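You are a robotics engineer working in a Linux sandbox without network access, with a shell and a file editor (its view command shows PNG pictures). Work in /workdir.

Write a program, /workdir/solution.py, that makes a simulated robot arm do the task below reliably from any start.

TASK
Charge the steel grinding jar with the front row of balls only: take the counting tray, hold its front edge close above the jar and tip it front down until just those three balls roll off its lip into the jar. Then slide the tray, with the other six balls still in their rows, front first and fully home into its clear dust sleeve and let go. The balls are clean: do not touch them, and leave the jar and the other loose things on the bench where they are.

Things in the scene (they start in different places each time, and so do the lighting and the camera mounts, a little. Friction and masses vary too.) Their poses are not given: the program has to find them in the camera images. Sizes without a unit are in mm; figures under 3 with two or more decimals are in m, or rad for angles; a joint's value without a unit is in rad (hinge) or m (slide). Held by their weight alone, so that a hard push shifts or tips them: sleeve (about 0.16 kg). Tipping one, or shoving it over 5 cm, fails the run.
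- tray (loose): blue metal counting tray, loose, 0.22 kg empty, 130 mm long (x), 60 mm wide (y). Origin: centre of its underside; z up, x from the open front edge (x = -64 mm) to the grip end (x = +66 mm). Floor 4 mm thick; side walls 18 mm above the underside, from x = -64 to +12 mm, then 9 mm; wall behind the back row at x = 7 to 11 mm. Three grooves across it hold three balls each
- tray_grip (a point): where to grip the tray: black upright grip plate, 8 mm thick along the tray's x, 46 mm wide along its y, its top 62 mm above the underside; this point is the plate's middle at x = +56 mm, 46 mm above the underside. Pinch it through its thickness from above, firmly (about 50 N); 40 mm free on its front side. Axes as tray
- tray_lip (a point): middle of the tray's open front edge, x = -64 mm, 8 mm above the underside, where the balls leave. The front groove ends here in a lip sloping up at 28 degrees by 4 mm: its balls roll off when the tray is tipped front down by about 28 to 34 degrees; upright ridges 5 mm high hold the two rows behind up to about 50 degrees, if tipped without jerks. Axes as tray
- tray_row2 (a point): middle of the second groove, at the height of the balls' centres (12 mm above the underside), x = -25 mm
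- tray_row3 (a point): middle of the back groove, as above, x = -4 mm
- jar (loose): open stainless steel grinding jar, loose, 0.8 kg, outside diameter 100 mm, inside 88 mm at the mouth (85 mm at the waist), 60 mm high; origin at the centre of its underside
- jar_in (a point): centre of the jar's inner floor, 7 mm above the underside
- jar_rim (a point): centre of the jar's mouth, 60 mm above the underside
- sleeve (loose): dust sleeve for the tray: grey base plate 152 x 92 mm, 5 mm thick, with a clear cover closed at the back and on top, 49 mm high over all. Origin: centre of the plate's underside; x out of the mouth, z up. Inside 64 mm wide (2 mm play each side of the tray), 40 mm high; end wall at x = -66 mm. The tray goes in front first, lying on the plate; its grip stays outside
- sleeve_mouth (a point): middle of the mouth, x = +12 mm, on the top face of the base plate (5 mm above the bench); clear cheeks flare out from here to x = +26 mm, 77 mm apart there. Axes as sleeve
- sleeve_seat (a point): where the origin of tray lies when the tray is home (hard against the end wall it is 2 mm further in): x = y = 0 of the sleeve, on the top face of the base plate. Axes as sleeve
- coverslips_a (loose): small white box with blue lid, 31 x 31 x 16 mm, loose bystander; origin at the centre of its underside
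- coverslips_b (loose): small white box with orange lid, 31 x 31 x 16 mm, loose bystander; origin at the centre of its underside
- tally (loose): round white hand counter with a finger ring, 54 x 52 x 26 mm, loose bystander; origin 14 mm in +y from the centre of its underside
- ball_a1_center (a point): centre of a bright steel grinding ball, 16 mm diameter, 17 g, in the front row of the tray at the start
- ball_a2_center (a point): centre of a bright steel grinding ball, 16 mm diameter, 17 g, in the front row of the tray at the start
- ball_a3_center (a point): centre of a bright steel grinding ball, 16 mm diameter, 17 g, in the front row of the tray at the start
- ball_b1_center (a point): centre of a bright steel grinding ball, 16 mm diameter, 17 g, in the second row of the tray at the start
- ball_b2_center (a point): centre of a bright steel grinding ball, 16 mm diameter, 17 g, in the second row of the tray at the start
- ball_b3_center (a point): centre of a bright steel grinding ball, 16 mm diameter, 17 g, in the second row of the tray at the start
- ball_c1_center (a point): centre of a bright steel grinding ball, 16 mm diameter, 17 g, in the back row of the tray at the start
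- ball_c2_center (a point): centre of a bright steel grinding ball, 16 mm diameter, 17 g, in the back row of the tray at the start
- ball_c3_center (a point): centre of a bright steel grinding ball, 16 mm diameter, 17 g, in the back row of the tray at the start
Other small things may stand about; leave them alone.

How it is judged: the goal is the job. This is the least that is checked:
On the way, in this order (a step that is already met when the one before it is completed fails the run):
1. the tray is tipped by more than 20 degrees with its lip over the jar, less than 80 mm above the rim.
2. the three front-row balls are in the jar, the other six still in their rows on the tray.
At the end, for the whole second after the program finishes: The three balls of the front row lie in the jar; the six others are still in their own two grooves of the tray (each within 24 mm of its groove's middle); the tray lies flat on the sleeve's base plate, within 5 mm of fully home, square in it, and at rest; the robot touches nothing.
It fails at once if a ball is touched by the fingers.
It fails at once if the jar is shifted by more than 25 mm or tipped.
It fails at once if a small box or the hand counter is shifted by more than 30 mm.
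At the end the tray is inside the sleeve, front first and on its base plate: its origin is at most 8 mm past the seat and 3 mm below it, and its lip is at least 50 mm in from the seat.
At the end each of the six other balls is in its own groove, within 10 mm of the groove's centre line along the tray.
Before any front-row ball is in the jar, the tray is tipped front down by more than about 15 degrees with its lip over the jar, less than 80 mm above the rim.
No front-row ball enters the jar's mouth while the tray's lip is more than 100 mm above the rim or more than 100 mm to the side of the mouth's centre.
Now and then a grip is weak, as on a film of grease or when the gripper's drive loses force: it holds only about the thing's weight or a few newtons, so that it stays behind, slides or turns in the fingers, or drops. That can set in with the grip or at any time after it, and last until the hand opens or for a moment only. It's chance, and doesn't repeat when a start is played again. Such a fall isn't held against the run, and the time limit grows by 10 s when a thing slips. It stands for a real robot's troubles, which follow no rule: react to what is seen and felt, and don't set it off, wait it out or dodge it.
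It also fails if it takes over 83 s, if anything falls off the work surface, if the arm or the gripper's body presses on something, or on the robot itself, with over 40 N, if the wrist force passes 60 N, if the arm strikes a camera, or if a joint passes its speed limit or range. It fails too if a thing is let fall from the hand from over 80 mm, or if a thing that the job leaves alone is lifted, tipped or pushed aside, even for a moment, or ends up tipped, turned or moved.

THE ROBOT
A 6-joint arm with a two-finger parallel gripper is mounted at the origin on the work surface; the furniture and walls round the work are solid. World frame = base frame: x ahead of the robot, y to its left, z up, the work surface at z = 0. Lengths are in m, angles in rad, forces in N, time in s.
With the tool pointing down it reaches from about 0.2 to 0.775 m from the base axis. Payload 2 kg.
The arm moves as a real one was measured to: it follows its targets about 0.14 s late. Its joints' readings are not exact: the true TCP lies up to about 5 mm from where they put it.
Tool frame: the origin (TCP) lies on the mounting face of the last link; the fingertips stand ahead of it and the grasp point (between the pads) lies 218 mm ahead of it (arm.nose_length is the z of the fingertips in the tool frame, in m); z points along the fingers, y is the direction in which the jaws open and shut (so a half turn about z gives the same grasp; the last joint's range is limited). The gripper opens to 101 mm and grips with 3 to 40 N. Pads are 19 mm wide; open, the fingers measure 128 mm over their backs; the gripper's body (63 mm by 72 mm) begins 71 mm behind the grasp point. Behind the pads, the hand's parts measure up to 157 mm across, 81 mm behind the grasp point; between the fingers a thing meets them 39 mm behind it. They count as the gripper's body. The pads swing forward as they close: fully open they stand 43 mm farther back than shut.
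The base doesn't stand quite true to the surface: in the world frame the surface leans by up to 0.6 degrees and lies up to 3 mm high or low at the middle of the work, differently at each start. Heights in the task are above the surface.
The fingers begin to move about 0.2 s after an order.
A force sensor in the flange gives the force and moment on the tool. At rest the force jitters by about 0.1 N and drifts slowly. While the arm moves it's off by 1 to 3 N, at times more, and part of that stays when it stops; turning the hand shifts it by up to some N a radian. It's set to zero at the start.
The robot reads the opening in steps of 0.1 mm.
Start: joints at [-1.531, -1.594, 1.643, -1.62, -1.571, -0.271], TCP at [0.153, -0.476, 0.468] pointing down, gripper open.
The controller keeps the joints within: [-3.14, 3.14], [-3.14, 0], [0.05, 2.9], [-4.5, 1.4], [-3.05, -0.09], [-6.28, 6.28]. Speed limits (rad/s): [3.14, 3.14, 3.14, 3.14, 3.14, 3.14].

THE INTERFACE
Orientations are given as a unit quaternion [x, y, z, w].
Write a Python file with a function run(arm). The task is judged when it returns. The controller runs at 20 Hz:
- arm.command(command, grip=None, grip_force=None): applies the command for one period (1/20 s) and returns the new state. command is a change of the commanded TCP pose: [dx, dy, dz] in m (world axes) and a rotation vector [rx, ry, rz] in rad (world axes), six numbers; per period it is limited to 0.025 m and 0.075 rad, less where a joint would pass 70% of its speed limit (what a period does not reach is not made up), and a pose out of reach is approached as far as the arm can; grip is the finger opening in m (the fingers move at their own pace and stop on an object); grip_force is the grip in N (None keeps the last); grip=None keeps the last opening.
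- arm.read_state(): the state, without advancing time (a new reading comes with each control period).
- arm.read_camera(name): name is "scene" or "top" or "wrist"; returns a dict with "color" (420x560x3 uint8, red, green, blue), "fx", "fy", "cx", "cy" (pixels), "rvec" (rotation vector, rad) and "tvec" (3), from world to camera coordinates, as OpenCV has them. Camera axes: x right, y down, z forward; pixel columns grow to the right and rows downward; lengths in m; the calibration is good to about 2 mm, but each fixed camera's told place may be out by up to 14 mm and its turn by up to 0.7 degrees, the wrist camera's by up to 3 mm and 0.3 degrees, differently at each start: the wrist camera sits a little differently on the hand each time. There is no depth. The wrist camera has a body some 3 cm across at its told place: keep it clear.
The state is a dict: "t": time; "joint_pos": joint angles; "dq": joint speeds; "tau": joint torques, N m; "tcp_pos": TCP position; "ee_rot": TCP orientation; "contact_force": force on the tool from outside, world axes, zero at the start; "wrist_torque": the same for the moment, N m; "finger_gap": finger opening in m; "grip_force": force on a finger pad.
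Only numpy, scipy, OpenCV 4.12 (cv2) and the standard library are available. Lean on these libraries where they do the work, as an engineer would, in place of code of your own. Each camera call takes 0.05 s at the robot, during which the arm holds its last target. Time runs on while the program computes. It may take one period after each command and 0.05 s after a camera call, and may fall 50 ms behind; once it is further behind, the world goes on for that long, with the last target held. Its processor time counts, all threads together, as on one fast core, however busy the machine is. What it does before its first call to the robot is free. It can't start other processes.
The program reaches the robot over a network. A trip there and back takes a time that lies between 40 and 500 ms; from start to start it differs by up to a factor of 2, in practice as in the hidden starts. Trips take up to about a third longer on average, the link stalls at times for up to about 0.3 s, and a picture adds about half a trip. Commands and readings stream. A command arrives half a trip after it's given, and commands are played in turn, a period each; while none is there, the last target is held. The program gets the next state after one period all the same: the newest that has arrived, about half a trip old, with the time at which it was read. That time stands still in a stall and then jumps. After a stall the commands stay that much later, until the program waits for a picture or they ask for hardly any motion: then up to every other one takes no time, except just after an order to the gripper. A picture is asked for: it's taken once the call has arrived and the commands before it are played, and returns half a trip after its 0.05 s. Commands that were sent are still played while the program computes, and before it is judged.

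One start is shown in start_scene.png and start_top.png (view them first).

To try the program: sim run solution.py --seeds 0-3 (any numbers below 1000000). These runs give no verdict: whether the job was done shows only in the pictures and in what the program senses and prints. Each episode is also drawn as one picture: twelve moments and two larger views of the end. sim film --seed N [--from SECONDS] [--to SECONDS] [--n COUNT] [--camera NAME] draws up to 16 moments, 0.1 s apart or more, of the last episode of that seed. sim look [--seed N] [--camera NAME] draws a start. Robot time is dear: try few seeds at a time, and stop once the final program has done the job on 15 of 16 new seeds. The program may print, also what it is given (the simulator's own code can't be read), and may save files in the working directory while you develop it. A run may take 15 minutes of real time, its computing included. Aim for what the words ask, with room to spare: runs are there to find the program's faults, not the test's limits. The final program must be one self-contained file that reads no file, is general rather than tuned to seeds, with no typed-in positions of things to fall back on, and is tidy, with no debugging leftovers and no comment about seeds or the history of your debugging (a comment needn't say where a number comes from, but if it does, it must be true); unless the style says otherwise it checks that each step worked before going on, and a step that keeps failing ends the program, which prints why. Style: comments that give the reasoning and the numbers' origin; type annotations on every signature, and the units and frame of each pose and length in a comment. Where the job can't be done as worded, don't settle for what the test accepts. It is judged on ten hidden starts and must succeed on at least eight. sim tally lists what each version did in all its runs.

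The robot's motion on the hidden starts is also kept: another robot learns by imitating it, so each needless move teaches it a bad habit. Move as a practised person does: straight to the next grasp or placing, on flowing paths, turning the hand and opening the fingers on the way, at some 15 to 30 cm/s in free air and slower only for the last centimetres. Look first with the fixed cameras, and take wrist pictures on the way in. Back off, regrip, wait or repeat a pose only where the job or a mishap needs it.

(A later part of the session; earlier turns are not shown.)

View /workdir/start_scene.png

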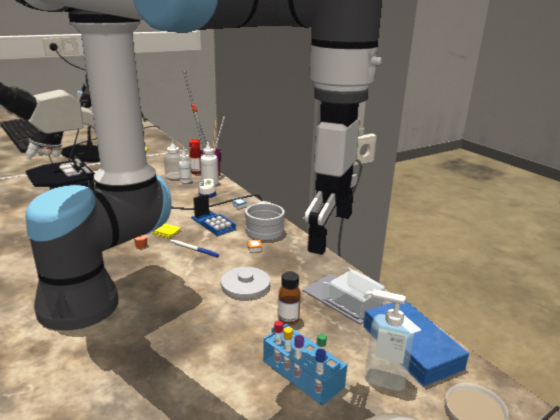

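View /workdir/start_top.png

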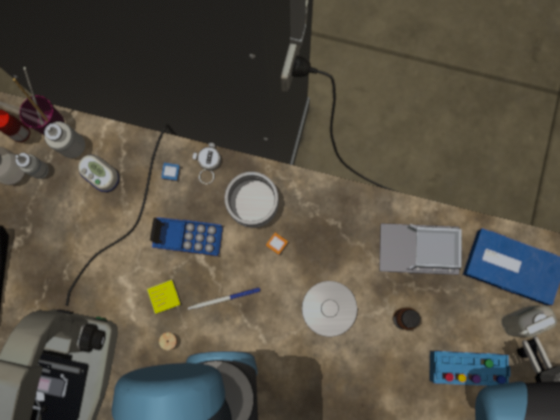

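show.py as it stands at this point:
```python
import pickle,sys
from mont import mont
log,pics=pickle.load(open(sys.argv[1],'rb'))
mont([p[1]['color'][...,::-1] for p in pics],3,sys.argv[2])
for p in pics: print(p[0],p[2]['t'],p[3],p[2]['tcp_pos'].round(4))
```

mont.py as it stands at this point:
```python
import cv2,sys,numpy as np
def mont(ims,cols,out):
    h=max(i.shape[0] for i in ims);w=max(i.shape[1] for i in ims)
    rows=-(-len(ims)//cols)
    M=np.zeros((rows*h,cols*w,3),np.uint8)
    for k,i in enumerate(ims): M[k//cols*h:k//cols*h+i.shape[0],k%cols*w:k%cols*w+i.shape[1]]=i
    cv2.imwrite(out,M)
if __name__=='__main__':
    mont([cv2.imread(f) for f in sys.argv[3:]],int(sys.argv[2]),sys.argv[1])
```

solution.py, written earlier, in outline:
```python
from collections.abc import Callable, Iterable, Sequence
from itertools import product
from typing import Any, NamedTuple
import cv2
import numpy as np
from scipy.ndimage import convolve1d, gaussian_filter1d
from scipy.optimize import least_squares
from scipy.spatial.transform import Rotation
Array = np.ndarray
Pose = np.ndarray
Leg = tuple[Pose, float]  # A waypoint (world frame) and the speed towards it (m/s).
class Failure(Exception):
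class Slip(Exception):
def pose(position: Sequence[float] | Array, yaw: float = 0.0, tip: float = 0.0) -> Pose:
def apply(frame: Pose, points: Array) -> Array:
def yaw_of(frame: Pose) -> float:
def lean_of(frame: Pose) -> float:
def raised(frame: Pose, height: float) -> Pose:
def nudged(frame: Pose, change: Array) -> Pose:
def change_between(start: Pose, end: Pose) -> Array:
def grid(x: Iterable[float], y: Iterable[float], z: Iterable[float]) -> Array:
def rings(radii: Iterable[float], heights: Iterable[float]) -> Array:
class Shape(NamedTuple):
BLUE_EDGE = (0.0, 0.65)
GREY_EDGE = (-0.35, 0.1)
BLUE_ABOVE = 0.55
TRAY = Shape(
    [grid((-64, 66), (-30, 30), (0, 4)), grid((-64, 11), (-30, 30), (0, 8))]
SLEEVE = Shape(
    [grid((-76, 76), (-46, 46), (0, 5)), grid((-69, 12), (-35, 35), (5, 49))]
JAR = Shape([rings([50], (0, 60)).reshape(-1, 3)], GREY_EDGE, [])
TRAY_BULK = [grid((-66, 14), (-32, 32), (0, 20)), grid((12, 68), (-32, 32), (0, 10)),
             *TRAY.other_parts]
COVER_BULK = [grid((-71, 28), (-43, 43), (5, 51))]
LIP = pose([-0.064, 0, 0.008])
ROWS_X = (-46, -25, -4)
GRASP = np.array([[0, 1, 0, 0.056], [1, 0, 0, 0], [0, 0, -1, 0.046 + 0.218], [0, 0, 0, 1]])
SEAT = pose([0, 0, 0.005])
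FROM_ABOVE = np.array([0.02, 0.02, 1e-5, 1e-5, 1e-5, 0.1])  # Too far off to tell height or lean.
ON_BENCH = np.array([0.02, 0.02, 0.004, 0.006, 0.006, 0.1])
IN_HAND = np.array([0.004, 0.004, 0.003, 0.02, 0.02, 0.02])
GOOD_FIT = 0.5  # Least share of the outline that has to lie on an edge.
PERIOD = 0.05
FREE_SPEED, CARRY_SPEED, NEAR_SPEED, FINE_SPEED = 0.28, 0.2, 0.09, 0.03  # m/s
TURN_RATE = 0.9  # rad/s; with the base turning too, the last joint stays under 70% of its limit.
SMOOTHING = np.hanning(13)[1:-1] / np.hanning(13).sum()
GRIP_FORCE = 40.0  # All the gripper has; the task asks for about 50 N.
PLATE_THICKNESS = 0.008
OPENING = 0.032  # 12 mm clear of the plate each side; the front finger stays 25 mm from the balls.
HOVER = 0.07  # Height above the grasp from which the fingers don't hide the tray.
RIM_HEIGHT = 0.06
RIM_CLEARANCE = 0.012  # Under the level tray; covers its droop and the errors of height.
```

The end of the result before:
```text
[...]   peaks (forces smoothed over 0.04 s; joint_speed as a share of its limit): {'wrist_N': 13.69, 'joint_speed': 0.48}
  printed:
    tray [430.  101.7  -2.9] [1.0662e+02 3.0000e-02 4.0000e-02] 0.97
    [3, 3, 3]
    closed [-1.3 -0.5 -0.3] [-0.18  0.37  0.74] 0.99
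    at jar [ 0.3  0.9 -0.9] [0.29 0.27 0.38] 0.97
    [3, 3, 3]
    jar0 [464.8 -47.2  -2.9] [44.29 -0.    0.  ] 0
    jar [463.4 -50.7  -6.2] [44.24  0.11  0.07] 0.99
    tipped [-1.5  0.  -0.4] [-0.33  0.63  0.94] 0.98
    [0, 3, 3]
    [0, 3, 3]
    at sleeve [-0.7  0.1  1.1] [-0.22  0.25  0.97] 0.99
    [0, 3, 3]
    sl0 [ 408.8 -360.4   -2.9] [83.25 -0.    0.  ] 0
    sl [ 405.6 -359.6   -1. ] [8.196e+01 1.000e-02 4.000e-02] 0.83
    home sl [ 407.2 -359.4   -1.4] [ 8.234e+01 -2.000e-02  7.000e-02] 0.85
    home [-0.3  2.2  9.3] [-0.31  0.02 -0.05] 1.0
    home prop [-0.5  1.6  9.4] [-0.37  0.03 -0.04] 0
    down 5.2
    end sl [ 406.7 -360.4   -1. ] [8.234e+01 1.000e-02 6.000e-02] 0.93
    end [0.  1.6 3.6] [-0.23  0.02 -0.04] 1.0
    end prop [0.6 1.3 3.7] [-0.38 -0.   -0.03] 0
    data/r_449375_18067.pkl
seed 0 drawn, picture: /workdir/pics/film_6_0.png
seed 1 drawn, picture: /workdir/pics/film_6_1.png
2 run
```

```bash
cd /workdir; python3 show.py data/r_490911_18065.pkl m1.png >/dev/null; cat > lg.py <<'E'
import pickle,sys,numpy as np
from scipy.spatial.transform import Rotation as R
np.set_printoptions(precision=2,suppress=True,linewidth=250,floatmode='fixed',sign=' ')
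log,pics=pickle.load(open(sys.argv[1],'rb')); a,b,k=float(sys.argv[2]),float(sys.argv[3]),int(sys.argv[4])
p=pics[0][2]['tcp_pos'].copy(); pi={x[3] for x in pics}
for i,(c,g,gf,s) in enumerate(log):
    p+=c[:3]
    if a<=s['t']<=b:
        if i in pi: print('pic')
        if i%k==0:
            M=R.from_quat(s['ee_rot']).as_matrix()
            print('%.2f'%s['t'],(s['tcp_pos']*1e3).round(1),((p-s['tcp_pos'])*1e3).round(1),'F',s['contact_force'],'Mt',M.T@s['wrist_torque'],'%.1f %.1f'%(s['finger_gap']*1e3,s['grip_force']),g)
E
python3 lg.py data/r_490911_18065.pkl 3.5 17.5 3;python3 lg.py data/r_490911_18065.pkl 17.5 22 2
```

View /workdir/m1.png

View /workdir/pics/film_6_1.png

```text
pic
3.56 [ 466.00  104.10  334.00] [ 0.10  0.20 -0.10] F [  3.51 -15.14   0.00] Mt [ 0.45 -0.30 -0.11] 32.1 0.0 0.032
3.71 [ 466.10  104.30  334.00] [-1.00 -0.30 -3.30] F [  3.56 -15.31  -0.55] Mt [ 0.46 -0.29 -0.11] 32.1 0.0 0.032
3.86 [ 466.00  104.20  333.60] [ -4.40  -1.20 -14.70] F [  3.64 -15.61   0.24] Mt [ 0.47 -0.29 -0.10] 32.1 0.0 0.032
4.01 [ 464.60  103.90  329.20] [ -6.50  -1.80 -27.00] F [  4.34 -14.55   0.43] Mt [ 0.44 -0.31 -0.11] 32.1 0.0 0.032
4.15 [ 461.60  103.00  318.10] [ -4.50  -1.20 -30.60] F [  3.96 -14.84   0.34] Mt [ 0.44 -0.29 -0.12] 32.1 0.0 0.032
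4.31 [ 458.50  102.10  301.70] [ -1.40  -0.40 -26.60] F [  4.03 -15.47  -0.91] Mt [ 0.47 -0.30 -0.12] 32.1 0.0 0.032
4.46 [ 457.40  101.80  287.20] [ -0.30  -0.10 -19.70] F [  4.61 -15.37   0.21] Mt [ 0.46 -0.32 -0.11] 32.1 0.0 0.032
4.61 [ 457.20  101.80  275.20] [-0.10 -0.00 -9.60] F [  3.38 -14.96  -0.04] Mt [ 0.46 -0.29 -0.10] 32.1 0.0 0.032
4.76 [ 457.10  101.80  268.20] [-0.00  0.00 -2.70] F [  4.17 -15.71  -0.72] Mt [ 0.46 -0.32 -0.12] 32.1 0.0 0
4.91 [ 457.10  101.80  265.90] [ 0.00  0.00 -0.40] F [  4.23 -15.46  -0.38] Mt [ 0.46 -0.31 -0.11] 32.1 0.0 0
5.06 [ 457.10  101.80  265.60] [-0.00  0.00 -0.00] F [  3.87 -15.31  -0.51] Mt [ 0.45 -0.32 -0.11] 27.9 0.0 0
5.21 [ 457.10  101.80  265.50] [-0.00  0.00 -0.00] F [  1.97 -20.46   1.34] Mt [ 1.76 -0.31 -0.10] 9.0 1.1 0
5.36 [ 457.20  101.80  265.70] [-0.10  0.00 -0.20] F [  3.25 -15.47   3.72] Mt [ 0.56 -0.15 -0.08] 7.0 34.7 0
5.51 [ 457.20  101.80  265.70] [-0.10  0.00 -0.20] F [  3.30 -15.51   3.51] Mt [ 0.57 -0.15 -0.09] 7.0 34.7 0
5.66 [ 457.20  101.80  265.70] [-0.10  0.00 -0.20] F [  3.63 -15.53   3.28] Mt [ 0.57 -0.15 -0.08] 7.0 34.7 0
5.81 [ 457.20  101.80  265.70] [-0.10  0.00 -0.20] F [  3.43 -15.09   3.19] Mt [ 0.57 -0.15 -0.09] 7.0 34.7 0
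5.95 [ 457.20  101.80  265.70] [-0.10  0.00 -0.20] F [  3.44 -15.60   3.30] Mt [ 0.57 -0.15 -0.07] 7.0 34.7 0
6.11 [ 457.20  101.80  265.70] [-0.10  0.00 -0.20] F [  3.29 -15.71   3.59] Mt [ 0.57 -0.16 -0.09] 7.0 34.7 0
6.26 [ 457.20  101.80  265.70] [-0.10  0.00 -0.20] F [  3.36 -15.44   3.33] Mt [ 0.55 -0.15 -0.08] 7.0 34.7 0
6.41 [ 457.20  101.80  265.70] [-0.10  0.00 -0.20] F [  3.42 -15.42   3.28] Mt [ 0.57 -0.15 -0.08] 7.0 34.7 0
6.56 [ 457.20  101.80  265.70] [-0.10  0.00 -0.20] F [  3.40 -15.71   3.14] Mt [ 0.56 -0.14 -0.07] 7.0 34.7 0
6.71 [ 457.20  101.80  265.70] [-0.10  0.00 -0.20] F [  2.99 -15.46   3.08] Mt [ 0.56 -0.15 -0.07] 7.0 34.7 0
6.85 [ 457.20  101.80  265.70] [-0.10  0.00 -0.20] F [  3.56 -15.56   3.54] Mt [ 0.56 -0.15 -0.07] 7.0 34.7 0
pic
7.30 [ 457.20  101.80  265.70] [-0.10  0.00  1.30] F [  3.40 -15.36   3.33] Mt [ 0.56 -0.15 -0.09] 7.0 34.7 0
7.46 [ 457.20  101.80  265.80] [-0.00  0.00 10.70] F [  4.23 -15.22  -0.45] Mt [ 0.38 -0.40 -0.12] 7.0 34.2 0
7.61 [ 457.00  101.80  267.90] [ 0.10 -0.00 27.70] F [  4.18 -14.98  -4.55] Mt [ 0.21 -0.32 -0.11] 7.0 34.6 0
7.75 [ 457.10  101.80  277.40] [ 0.20 -0.20 40.40] F [  3.78 -15.31  -4.48] Mt [ 0.23 -0.32 -0.12] 7.0 34.6 0
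7.91 [ 457.20  101.80  296.10] [ 2.10 -2.90 39.60] F [  4.21 -14.59  -3.96] Mt [ 0.23 -0.33 -0.11] 7.0 34.6 0
8.05 [ 457.50  101.50  315.80] [  8.60 -11.70  27.00] F [  4.00 -14.51  -4.25] Mt [ 0.22 -0.29 -0.12] 7.0 34.6 0
8.21 [ 460.00   98.20  333.90] [ 16.30 -22.30   8.30] F [  2.73 -14.55  -2.35] Mt [ 0.22 -0.21 -0.10] 7.0 34.6 0
8.36 [ 466.60   89.20  341.20] [ 20.30 -28.20  -1.00] F [  3.74 -15.64  -3.32] Mt [ 0.22 -0.24 -0.10] 7.0 34.6 0
8.50 [ 475.70   76.70  341.70] [ 20.50 -28.90  -3.10] F [  4.53 -13.92  -3.60] Mt [ 0.22 -0.26 -0.11] 7.0 34.6 0
8.65 [ 486.10   62.10  340.10] [ 15.00 -21.40  -2.40] F [  4.62 -15.66  -3.98] Mt [ 0.26 -0.30 -0.09] 7.0 34.6 0
8.81 [ 495.50   48.80  338.40] [ 6.50 -9.40 -0.90] F [  5.04 -14.42  -3.91] Mt [ 0.31 -0.31 -0.09] 7.0 34.6 0
pic
9.26 [ 502.00   39.40  337.30] [ 0.00 -0.40  0.40] F [  4.43 -14.28  -3.34] Mt [ 0.25 -0.23 -0.08] 7.0 34.6 0
9.41 [ 502.00   39.40  337.30] [-0.70 -4.00  2.00] F [  4.59 -14.01  -3.31] Mt [ 0.25 -0.23 -0.09] 7.0 34.6 0
9.56 [ 501.90   38.70  337.50] [ -2.60 -13.30   5.70] F [  4.98 -13.91  -3.58] Mt [ 0.24 -0.24 -0.09] 7.0 34.6 0
9.71 [ 501.30   35.60  338.90] [ -4.70 -23.70   9.10] F [  4.89 -14.20  -4.32] Mt [ 0.27 -0.25 -0.09] 7.0 34.6 0
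9.86 [ 499.70   27.50  342.10] [ -5.90 -29.70  10.00] F [  4.42 -13.75  -4.01] Mt [ 0.35 -0.24 -0.10] 7.0 34.6 0
10.01 [ 497.20   15.00  346.60] [ -6.30 -31.50   8.90] F [  4.40 -13.66  -4.98] Mt [ 0.54 -0.22 -0.09] 7.0 34.6 0
10.16 [ 494.40    1.00  350.80] [ -6.40 -32.10   7.30] F [  5.11 -13.46  -4.71] Mt [ 0.68 -0.23 -0.11] 7.0 34.6 0
10.31 [491.60 -13.20 354.40] [ -6.50 -32.40   5.60] F [  5.07 -14.33  -4.49] Mt [ 0.82 -0.24 -0.10] 7.0 34.7 0
10.46 [488.70 -27.60 357.20] [ -6.60 -32.70   3.90] F [  5.45 -13.35  -5.32] Mt [ 0.96 -0.23 -0.11] 7.0 34.7 0
10.60 [485.90 -41.40 359.10] [ -6.80 -33.70   2.30] F [  5.75 -13.88  -4.49] Mt [ 1.14 -0.23 -0.10] 7.0 34.7 0
10.76 [482.80 -56.90 360.50] [ -6.60 -32.90   0.40] F [  4.36 -14.02  -4.57] Mt [ 1.29 -0.20 -0.09] 7.0 34.7 0
10.91 [479.90 -71.60 360.90] [ -6.60 -32.90  -1.30] F [  6.17 -13.52  -5.68] Mt [ 1.43 -0.24 -0.11] 7.0 34.7 0
11.05 [477.10 -85.50 360.70] [ -6.80 -33.60  -3.10] F [  5.88 -13.17  -5.45] Mt [ 1.57 -0.22 -0.10] 7.0 34.8 0
11.21 [ 474.00 -101.10  359.60] [ -6.50 -32.40  -4.80] F [  5.11 -12.56  -6.09] Mt [ 1.70 -0.22 -0.10] 7.0 34.8 0
11.36 [ 471.10 -115.70  357.70] [ -5.80 -28.80  -5.50] F [  4.88 -13.04  -5.93] Mt [ 1.85 -0.21 -0.08] 7.0 34.8 0
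11.51 [ 468.20 -130.00  355.20] [ -3.80 -19.10  -4.30] F [  5.49 -12.71  -6.10] Mt [ 1.90 -0.21 -0.10] 7.0 34.9 0
11.66 [ 465.90 -141.70  352.60] [-1.60 -7.90 -1.80] F [  5.44 -13.23  -5.21] Mt [ 2.04 -0.21 -0.10] 7.0 34.9 0
pic
12.43 [ 464.30 -149.60  350.60] [-0.60 -0.30  0.60] F [  5.73 -12.38  -6.02] Mt [ 2.08 -0.24 -0.10] 7.0 34.9 0
12.58 [ 464.20 -149.60  350.60] [-4.70 -2.10  3.10] F [  6.11 -12.38  -6.03] Mt [ 2.07 -0.24 -0.11] 7.0 34.9 0
12.73 [ 463.20 -150.10  351.20] [-12.40  -5.00   6.60] F [  5.33 -12.33  -5.42] Mt [ 1.98 -0.26 -0.09] 7.0 34.9 0
12.88 [ 458.90 -151.90  353.70] [-18.90  -6.70   7.00] F [  5.46 -11.79  -5.02] Mt [ 1.90 -0.26 -0.09] 7.0 34.9 0
13.03 [ 450.50 -155.10  357.40] [-22.00  -7.00   4.30] F [  6.16 -12.68  -4.71] Mt [ 1.77 -0.22 -0.11] 7.0 34.9 0
13.18 [ 440.60 -158.40  360.10] [-24.40  -7.20   0.70] F [  5.97 -12.33  -4.18] Mt [ 1.61 -0.16 -0.09] 7.0 34.9 0
13.33 [ 428.50 -162.00  361.20] [-25.20  -7.10  -3.40] F [  5.55 -12.30  -4.49] Mt [ 1.39 -0.11 -0.09] 7.0 34.8 0
13.47 [ 417.00 -165.30  360.40] [-27.30  -7.90  -7.50] F [  5.62 -12.20  -3.54] Mt [ 1.21 -0.14 -0.08] 7.0 34.8 0
13.63 [ 403.40 -169.20  357.30] [-27.30  -8.30 -12.00] F [  5.46 -12.82  -4.37] Mt [ 0.98 -0.12 -0.08] 7.0 34.8 0
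13.78 [ 389.80 -173.20  352.40] [-23.00  -7.50 -20.60] F [  6.12 -12.28  -2.66] Mt [ 0.71 -0.12 -0.08] 7.0 34.8 0
13.93 [ 376.80 -177.30  344.50] [-12.80  -4.30 -32.50] F [  5.22 -12.85  -2.74] Mt [ 0.58 -0.07 -0.07] 7.0 34.8 0
14.08 [ 367.90 -180.40  330.80] [ -4.10  -1.40 -37.60] F [  5.75 -12.23  -1.29] Mt [ 0.44 -0.07 -0.08] 7.0 34.8 0
14.23 [ 364.60 -181.50  311.80] [ -0.80  -0.20 -27.80] F [  5.44 -12.50  -2.64] Mt [ 0.35 -0.10 -0.07] 7.0 34.8 0
14.38 [ 363.90 -181.70  295.00] [ -0.10  -0.00 -12.40] F [  6.21 -12.88  -2.81] Mt [ 0.31 -0.13 -0.08] 7.0 34.8 0
pic
14.83 [ 363.80 -181.70  282.40] [ 0.10 -0.50 -0.20] F [  6.03 -12.35  -3.18] Mt [ 0.30 -0.15 -0.08] 7.0 34.8 0
14.98 [ 363.80 -181.70  282.40] [ 0.30 -3.60 -2.10] F [  6.18 -12.16  -3.17] Mt [ 0.31 -0.16 -0.07] 7.0 34.8 0
15.12 [ 363.80 -182.30  281.90] [  0.70 -10.20  -5.00] F [  5.64 -11.99  -2.57] Mt [ 0.28 -0.14 -0.07] 7.0 34.8 0
15.28 [ 364.10 -185.50  280.00] [  1.10 -18.10  -5.00] F [  6.46 -12.14  -2.90] Mt [ 0.26 -0.15 -0.08] 7.0 34.8 0
15.43 [ 364.50 -192.90  276.90] [  1.30 -23.80  -2.40] F [  6.35 -12.10  -3.30] Mt [ 0.27 -0.15 -0.08] 7.0 34.8 0
15.58 [ 365.20 -203.70  275.00] [  1.40 -26.50  -0.70] F [  6.72 -12.25  -3.20] Mt [ 0.29 -0.17 -0.09] 7.0 34.8 0
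15.72 [ 365.80 -215.80  274.40] [  1.40 -27.90  -0.20] F [  6.97 -11.99  -2.98] Mt [ 0.31 -0.16 -0.09] 7.0 34.8 0
15.88 [ 366.60 -229.90  274.10] [  1.40 -26.90  -0.20] F [  6.64 -11.72  -3.19] Mt [ 0.30 -0.14 -0.08] 7.0 34.8 0
16.03 [ 367.30 -243.40  274.00] [  1.20 -24.00  -0.10] F [  7.00 -12.30  -2.87] Mt [ 0.32 -0.16 -0.09] 7.0 34.8 0
16.18 [ 368.00 -256.30  273.80] [  0.90 -17.70   0.00] F [  6.51 -12.77  -2.87] Mt [ 0.36 -0.15 -0.09] 7.0 34.8 0
16.32 [ 368.50 -266.20  273.70] [  0.60 -12.00   0.20] F [  5.95 -12.34  -2.70] Mt [ 0.34 -0.20 -0.08] 7.0 34.8 0
16.40 [ 368.70 -270.00  273.60] [  0.60 -10.50   0.20] F [  5.91 -12.66  -3.34] Mt [ 0.34 -0.24 -0.09] 7.0 34.8 0
16.62 [ 369.00 -277.20  273.60] [ 0.20 -4.00  0.20] F [  6.20 -11.75  -3.24] Mt [ 0.31 -0.23 -0.10] 7.0 34.8 0
pic
17.08 [ 369.20 -281.00  273.60] [ 0.00 -0.10 -0.20] F [  6.79 -12.13  -2.79] Mt [ 0.24 -0.21 -0.08] 7.0 34.8 0
17.24 [ 369.20 -281.00  273.50] [ 0.00 -0.10 -0.70] F [  6.73 -12.05  -2.80] Mt [ 0.24 -0.21 -0.08] 7.0 34.8 0
17.38 [ 369.20 -281.00  273.20] [ 0.00 -0.10 -0.90] F [  6.90 -12.53  -2.89] Mt [ 0.25 -0.20 -0.11] 7.0 34.8 0
17.59 [ 369.20 -281.00  272.40] [ 0.00 -0.10 -1.00] F [  6.22 -12.31  -3.62] Mt [ 0.27 -0.19 -0.08] 7.0 34.8 0
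17.69 [ 369.20 -281.00  272.00] [ 0.00 -0.10 -1.00] F [  5.98 -12.34  -3.68] Mt [ 0.26 -0.20 -0.08] 7.0 34.8 0
17.79 [ 369.20 -281.00  271.60] [ 0.00 -0.10 -1.00] F [  5.82 -12.01  -3.29] Mt [ 0.25 -0.19 -0.07] 7.0 34.8 0
17.88 [ 369.20 -281.00  271.20] [ 0.00 -0.10 -1.00] F [  5.92 -11.81  -3.31] Mt [ 0.22 -0.19 -0.07] 7.0 34.8 0
17.99 [ 369.20 -281.00  270.80] [ 0.00 -0.10 -1.00] F [  6.30 -11.54  -2.10] Mt [ 0.21 -0.17 -0.08] 7.0 35.0 0
18.09 [ 369.20 -281.00  270.40] [ 0.00 -0.10 -1.00] F [  6.18 -11.63  -1.22] Mt [ 0.24 -0.18 -0.08] 7.0 35.0 0
18.19 [ 369.20 -281.00  270.10] [ 0.00 -0.10 -1.10] F [  6.24 -11.59  -1.02] Mt [ 0.24 -0.15 -0.08] 7.0 35.1 0
18.29 [ 369.20 -281.10  269.70] [-0.00 -0.10 -1.10] F [  6.64 -11.39  -0.61] Mt [ 0.28 -0.15 -0.08] 7.0 35.2 0
18.39 [ 369.20 -281.10  269.40] [-0.00 -0.10 -1.10] F [  6.34 -11.83   0.40] Mt [ 0.31 -0.10 -0.08] 7.0 35.3 0
18.49 [ 369.30 -281.10  269.00] [-0.00 -0.00 -1.20] F [  6.40 -11.28   1.88] Mt [ 0.31 -0.03 -0.08] 7.0 35.4 0
18.58 [ 369.30 -281.10  268.80] [-0.00 -0.00 -1.20] F [  6.07 -10.50   6.67] Mt [ 0.05  0.15 -0.06] 7.0 35.9 0
18.69 [ 369.40 -281.10  268.60] [-0.10 -0.00 -1.00] F [ 6.27 -9.32  9.74] Mt [-0.28 -0.03 -0.06] 7.0 36.6 0
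18.79 [ 369.40 -281.10  268.50] [-0.20  0.00 -0.90] F [ 5.63 -7.88 15.00] Mt [-0.82  0.26 -0.07] 7.0 37.5 0
18.89 [ 369.40 -281.10  268.50] [-0.20  0.00 -0.80] F [ 5.59 -8.16 15.96] Mt [-0.74  0.33 -0.07] 7.0 37.8 0
18.98 [ 369.40 -281.20  268.50] [-0.20  0.00 -0.80] F [ 5.51 -8.39 15.91] Mt [-0.78  0.36 -0.07] 7.0 37.8 0.032
19.08 [ 369.40 -281.20  268.50] [-0.20  0.00 -0.80] F [ 5.28 -8.26 16.18] Mt [-0.77  0.36 -0.06] 7.0 37.8 0.032
19.19 [ 369.40 -281.20  268.50] [-0.20  0.00 -0.80] F [ 5.37 -8.24 16.11] Mt [-0.77  0.37 -0.05] 7.0 37.8 0.032
19.28 [ 369.40 -281.20  268.50] [-0.20  0.00 -0.80] F [ 5.13 -8.31 16.25] Mt [-0.78  0.37 -0.06] 7.0 37.8 0.032
19.39 [ 369.30 -281.10  267.80] [-0.00 -0.00 -0.20] F [  6.08 -12.48  -0.18] Mt [ 0.47 -0.14 -0.08] 16.2 0.0 0.032
19.49 [ 369.20 -281.10  267.60] [-0.00 -0.00  0.10] F [  6.52 -12.89  -0.04] Mt [ 0.48 -0.15 -0.08] 28.9 0.0 0.032
19.59 [ 369.20 -281.10  267.60] [-0.00 -0.00  2.00] F [  6.29 -12.52  -0.15] Mt [ 0.47 -0.16 -0.08] 31.9 0.0 0.032
19.69 [ 369.20 -281.10  267.60] [-0.00 -0.00  8.80] F [  6.61 -12.65  -0.03] Mt [ 0.49 -0.16 -0.08] 32.1 0.0 0.032
19.79 [ 369.20 -281.10  268.10] [ 0.00 -0.00 21.50] F [  6.09 -12.36  -0.16] Mt [ 0.49 -0.16 -0.07] 32.1 0.0 0.032
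19.88 [ 369.20 -281.10  270.40] [ 0.00 -0.00 36.70] F [  5.85 -12.26  -0.87] Mt [ 0.46 -0.16 -0.08] 32.1 0.0 0.032
19.99 [ 369.20 -281.10  278.00] [  0.00   0.00  45.00] F [  6.95 -12.18  -0.64] Mt [ 0.47 -0.16 -0.08] 32.1 0.0 0.032
20.08 [ 369.30 -281.20  289.50] [-0.10  0.10 43.50] F [  5.91 -11.97  -1.82] Mt [ 0.44 -0.16 -0.07] 32.1 0.0 0.032
20.19 [ 369.40 -281.30  306.80] [-0.10  0.20 30.20] F [  6.41 -12.46   0.25] Mt [ 0.47 -0.15 -0.08] 32.1 0.0 0.032
20.28 [ 369.40 -281.30  320.30] [-0.20  0.20 17.30] F [  5.74 -13.07   0.74] Mt [ 0.48 -0.15 -0.08] 32.1 0.0 0.032
```

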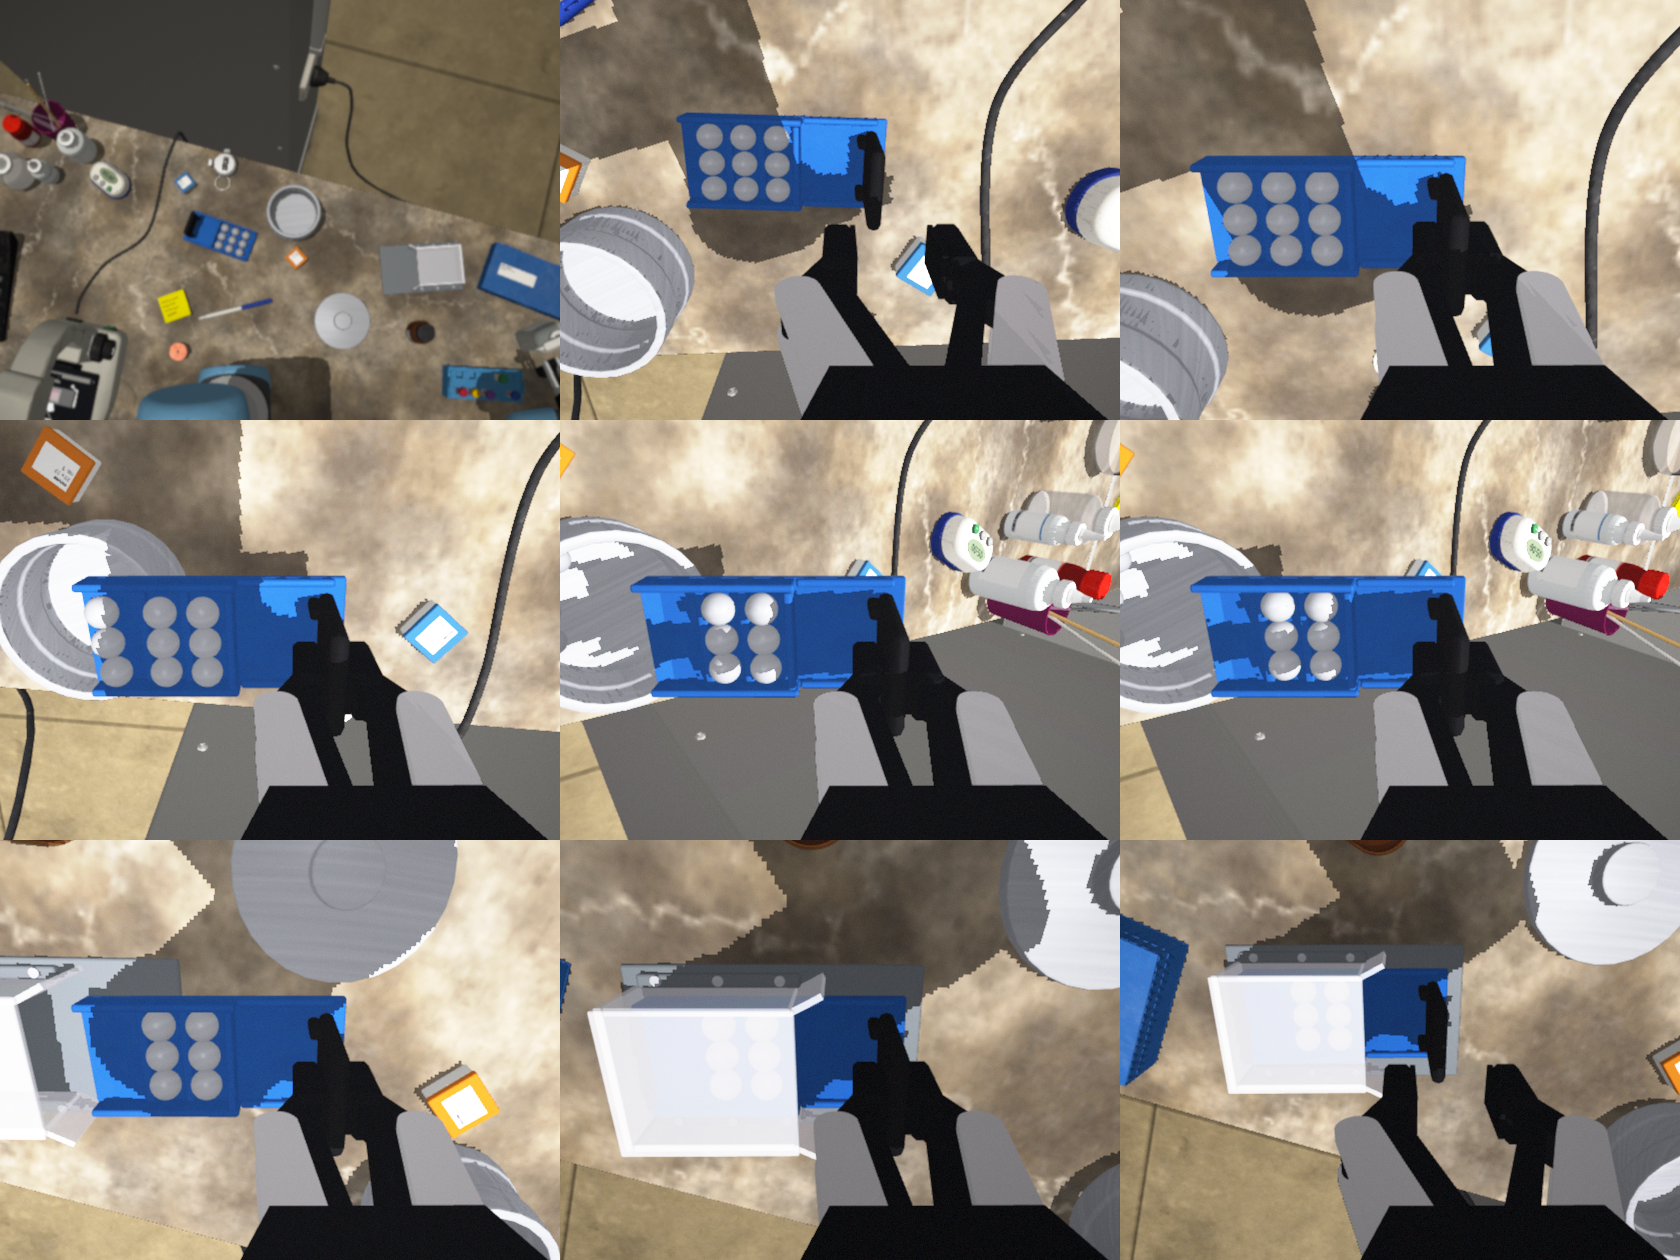

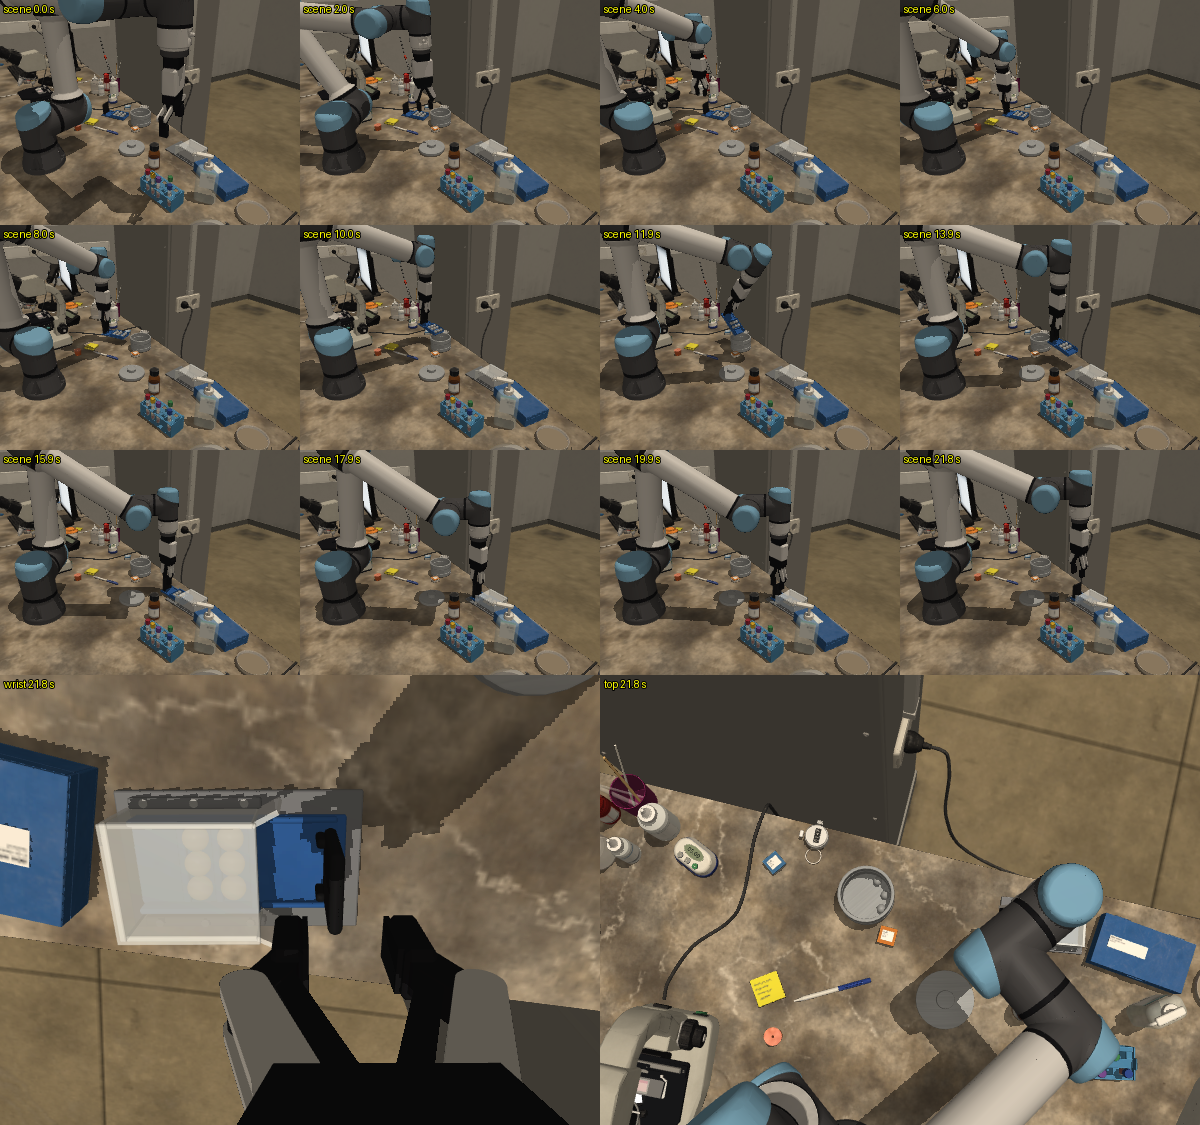

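```bash
cd /workdir; cat > an.py <<'E'
from solution import *
import pickle,glob
from mont import mont
np.set_printoptions(precision=3,suppress=True,linewidth=250)
log,pics=pickle.load(open('data/r_490911_17607.pkl','rb')); V=[View(p[1]) for p in pics]
def tri(obs): 
    r=least_squares(lambda p:np.concatenate([v.project(p+o)-u for v,u,o in obs]),[.6,0,0.]); return r.x,r.fun
print('bolt',tri([(V[0],[287,137],[.01,.002,0]),(V[2],[177,375],0),(V[4],[165,412],0)]))
c=pics[0][1].copy(); D=[]
for f in sorted(glob.glob('tops/*')):
    c['color']=cv2.imread(f)[...,::-1]; v=View(c); t=spot_tray(v); j,s=spot_jar_and_sleeve(v,t)
    (t,q1),(j,q2),(s,q3)=[fit(v,M,T,FROM_ABOVE,reaches=(6,3)) for M,T in ((TRAY,t),(JAR,j),(SLEEVE,s))]
    e=cv2.Canny(np.ascontiguousarray(c['color']),30,60)
    rho,th,votes=cv2.HoughLinesWithAccumulator(e,1.5,np.pi/720,100)[0,0]
    n=np.array([np.cos(th),np.sin(th)]); a,b=v.on_plane(rho*n+np.outer([0,-300],[-n[1],n[0]]),0); d=(b-a)/np.linalg.norm(b-a)
    D.append([np.degrees(np.arctan2(d[1],d[0]))%180,abs(np.cross(d,j[:3,3]-a)[2]),abs(np.cross(d,apply(t,np.array([.056,0,0]))-a)[2]),np.degrees(yaw_of(t)),np.degrees(yaw_of(s)),q1,q2,q3,votes,*(np.linalg.inv(s)@j)[:2,3]])
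D=np.array(D);print(D.min(0),D.max(0),np.sort(D[:,1]),sep='\n')
# straightness of the bench edge in a wrist view
log,pics2=pickle.load(open('data/r_490911_18065.pkl','rb'))
ims=[]
for k,S in ((6,pose([.3758,-.3297,.0006],np.radians(92.99))),(7,pose([.3774,-.3297,.0001],np.radians(93.04))),(6,pose([.3774,-.3297,.0001],np.radians(93.04))),(7,pose([.3758,-.3297,.0006],np.radians(92.99)))):
    v=View(pics2[k][1]); im=cv2.resize(pics2[k][1]['color'][...,::-1],None,fx=3,fy=3,interpolation=cv2.INTER_CUBIC)
    P,N=outline(v,SLEEVE,S,[])
    for p in v.project(apply(S,np.vstack([P,grid(range(-69,13,2),(-35,35),[49]),grid([12],range(-35,35,2),[49])]))): cv2.circle(im,tuple(np.round(p*3+1).astype(int).tolist()),1,(0,0,255),-1)
    ims.append(im[280:1000,:1120])
mont(ims,2,'m1.png')
E
python3 an.py
```

View /workdir/m1.png

```text
bolt (array([ 0.632, -0.083, -0.02 ]), array([ 2.117,  3.101,  0.027,  2.266,  1.281, -1.053]))
[ 72.96    0.053   0.156  69.567  73.434   0.923   0.818   0.648 292.      0.206  -0.138]
[ 76.762   0.109   0.231 109.384  95.422   1.      1.      0.99  525.      0.344   0.014]
[0.053 0.057 0.057 0.058 0.058 0.059 0.063 0.065 0.066 0.067 0.068 0.069 0.069 0.07  0.07  0.072 0.072 0.074 0.075 0.077 0.078 0.08  0.08  0.08  0.08  0.081 0.081 0.083 0.083 0.083 0.083 0.083 0.084 0.086 0.086 0.087 0.087 0.087 0.088 0.089 0.09
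 0.091 0.091 0.094 0.096 0.096 0.108 0.109]
```

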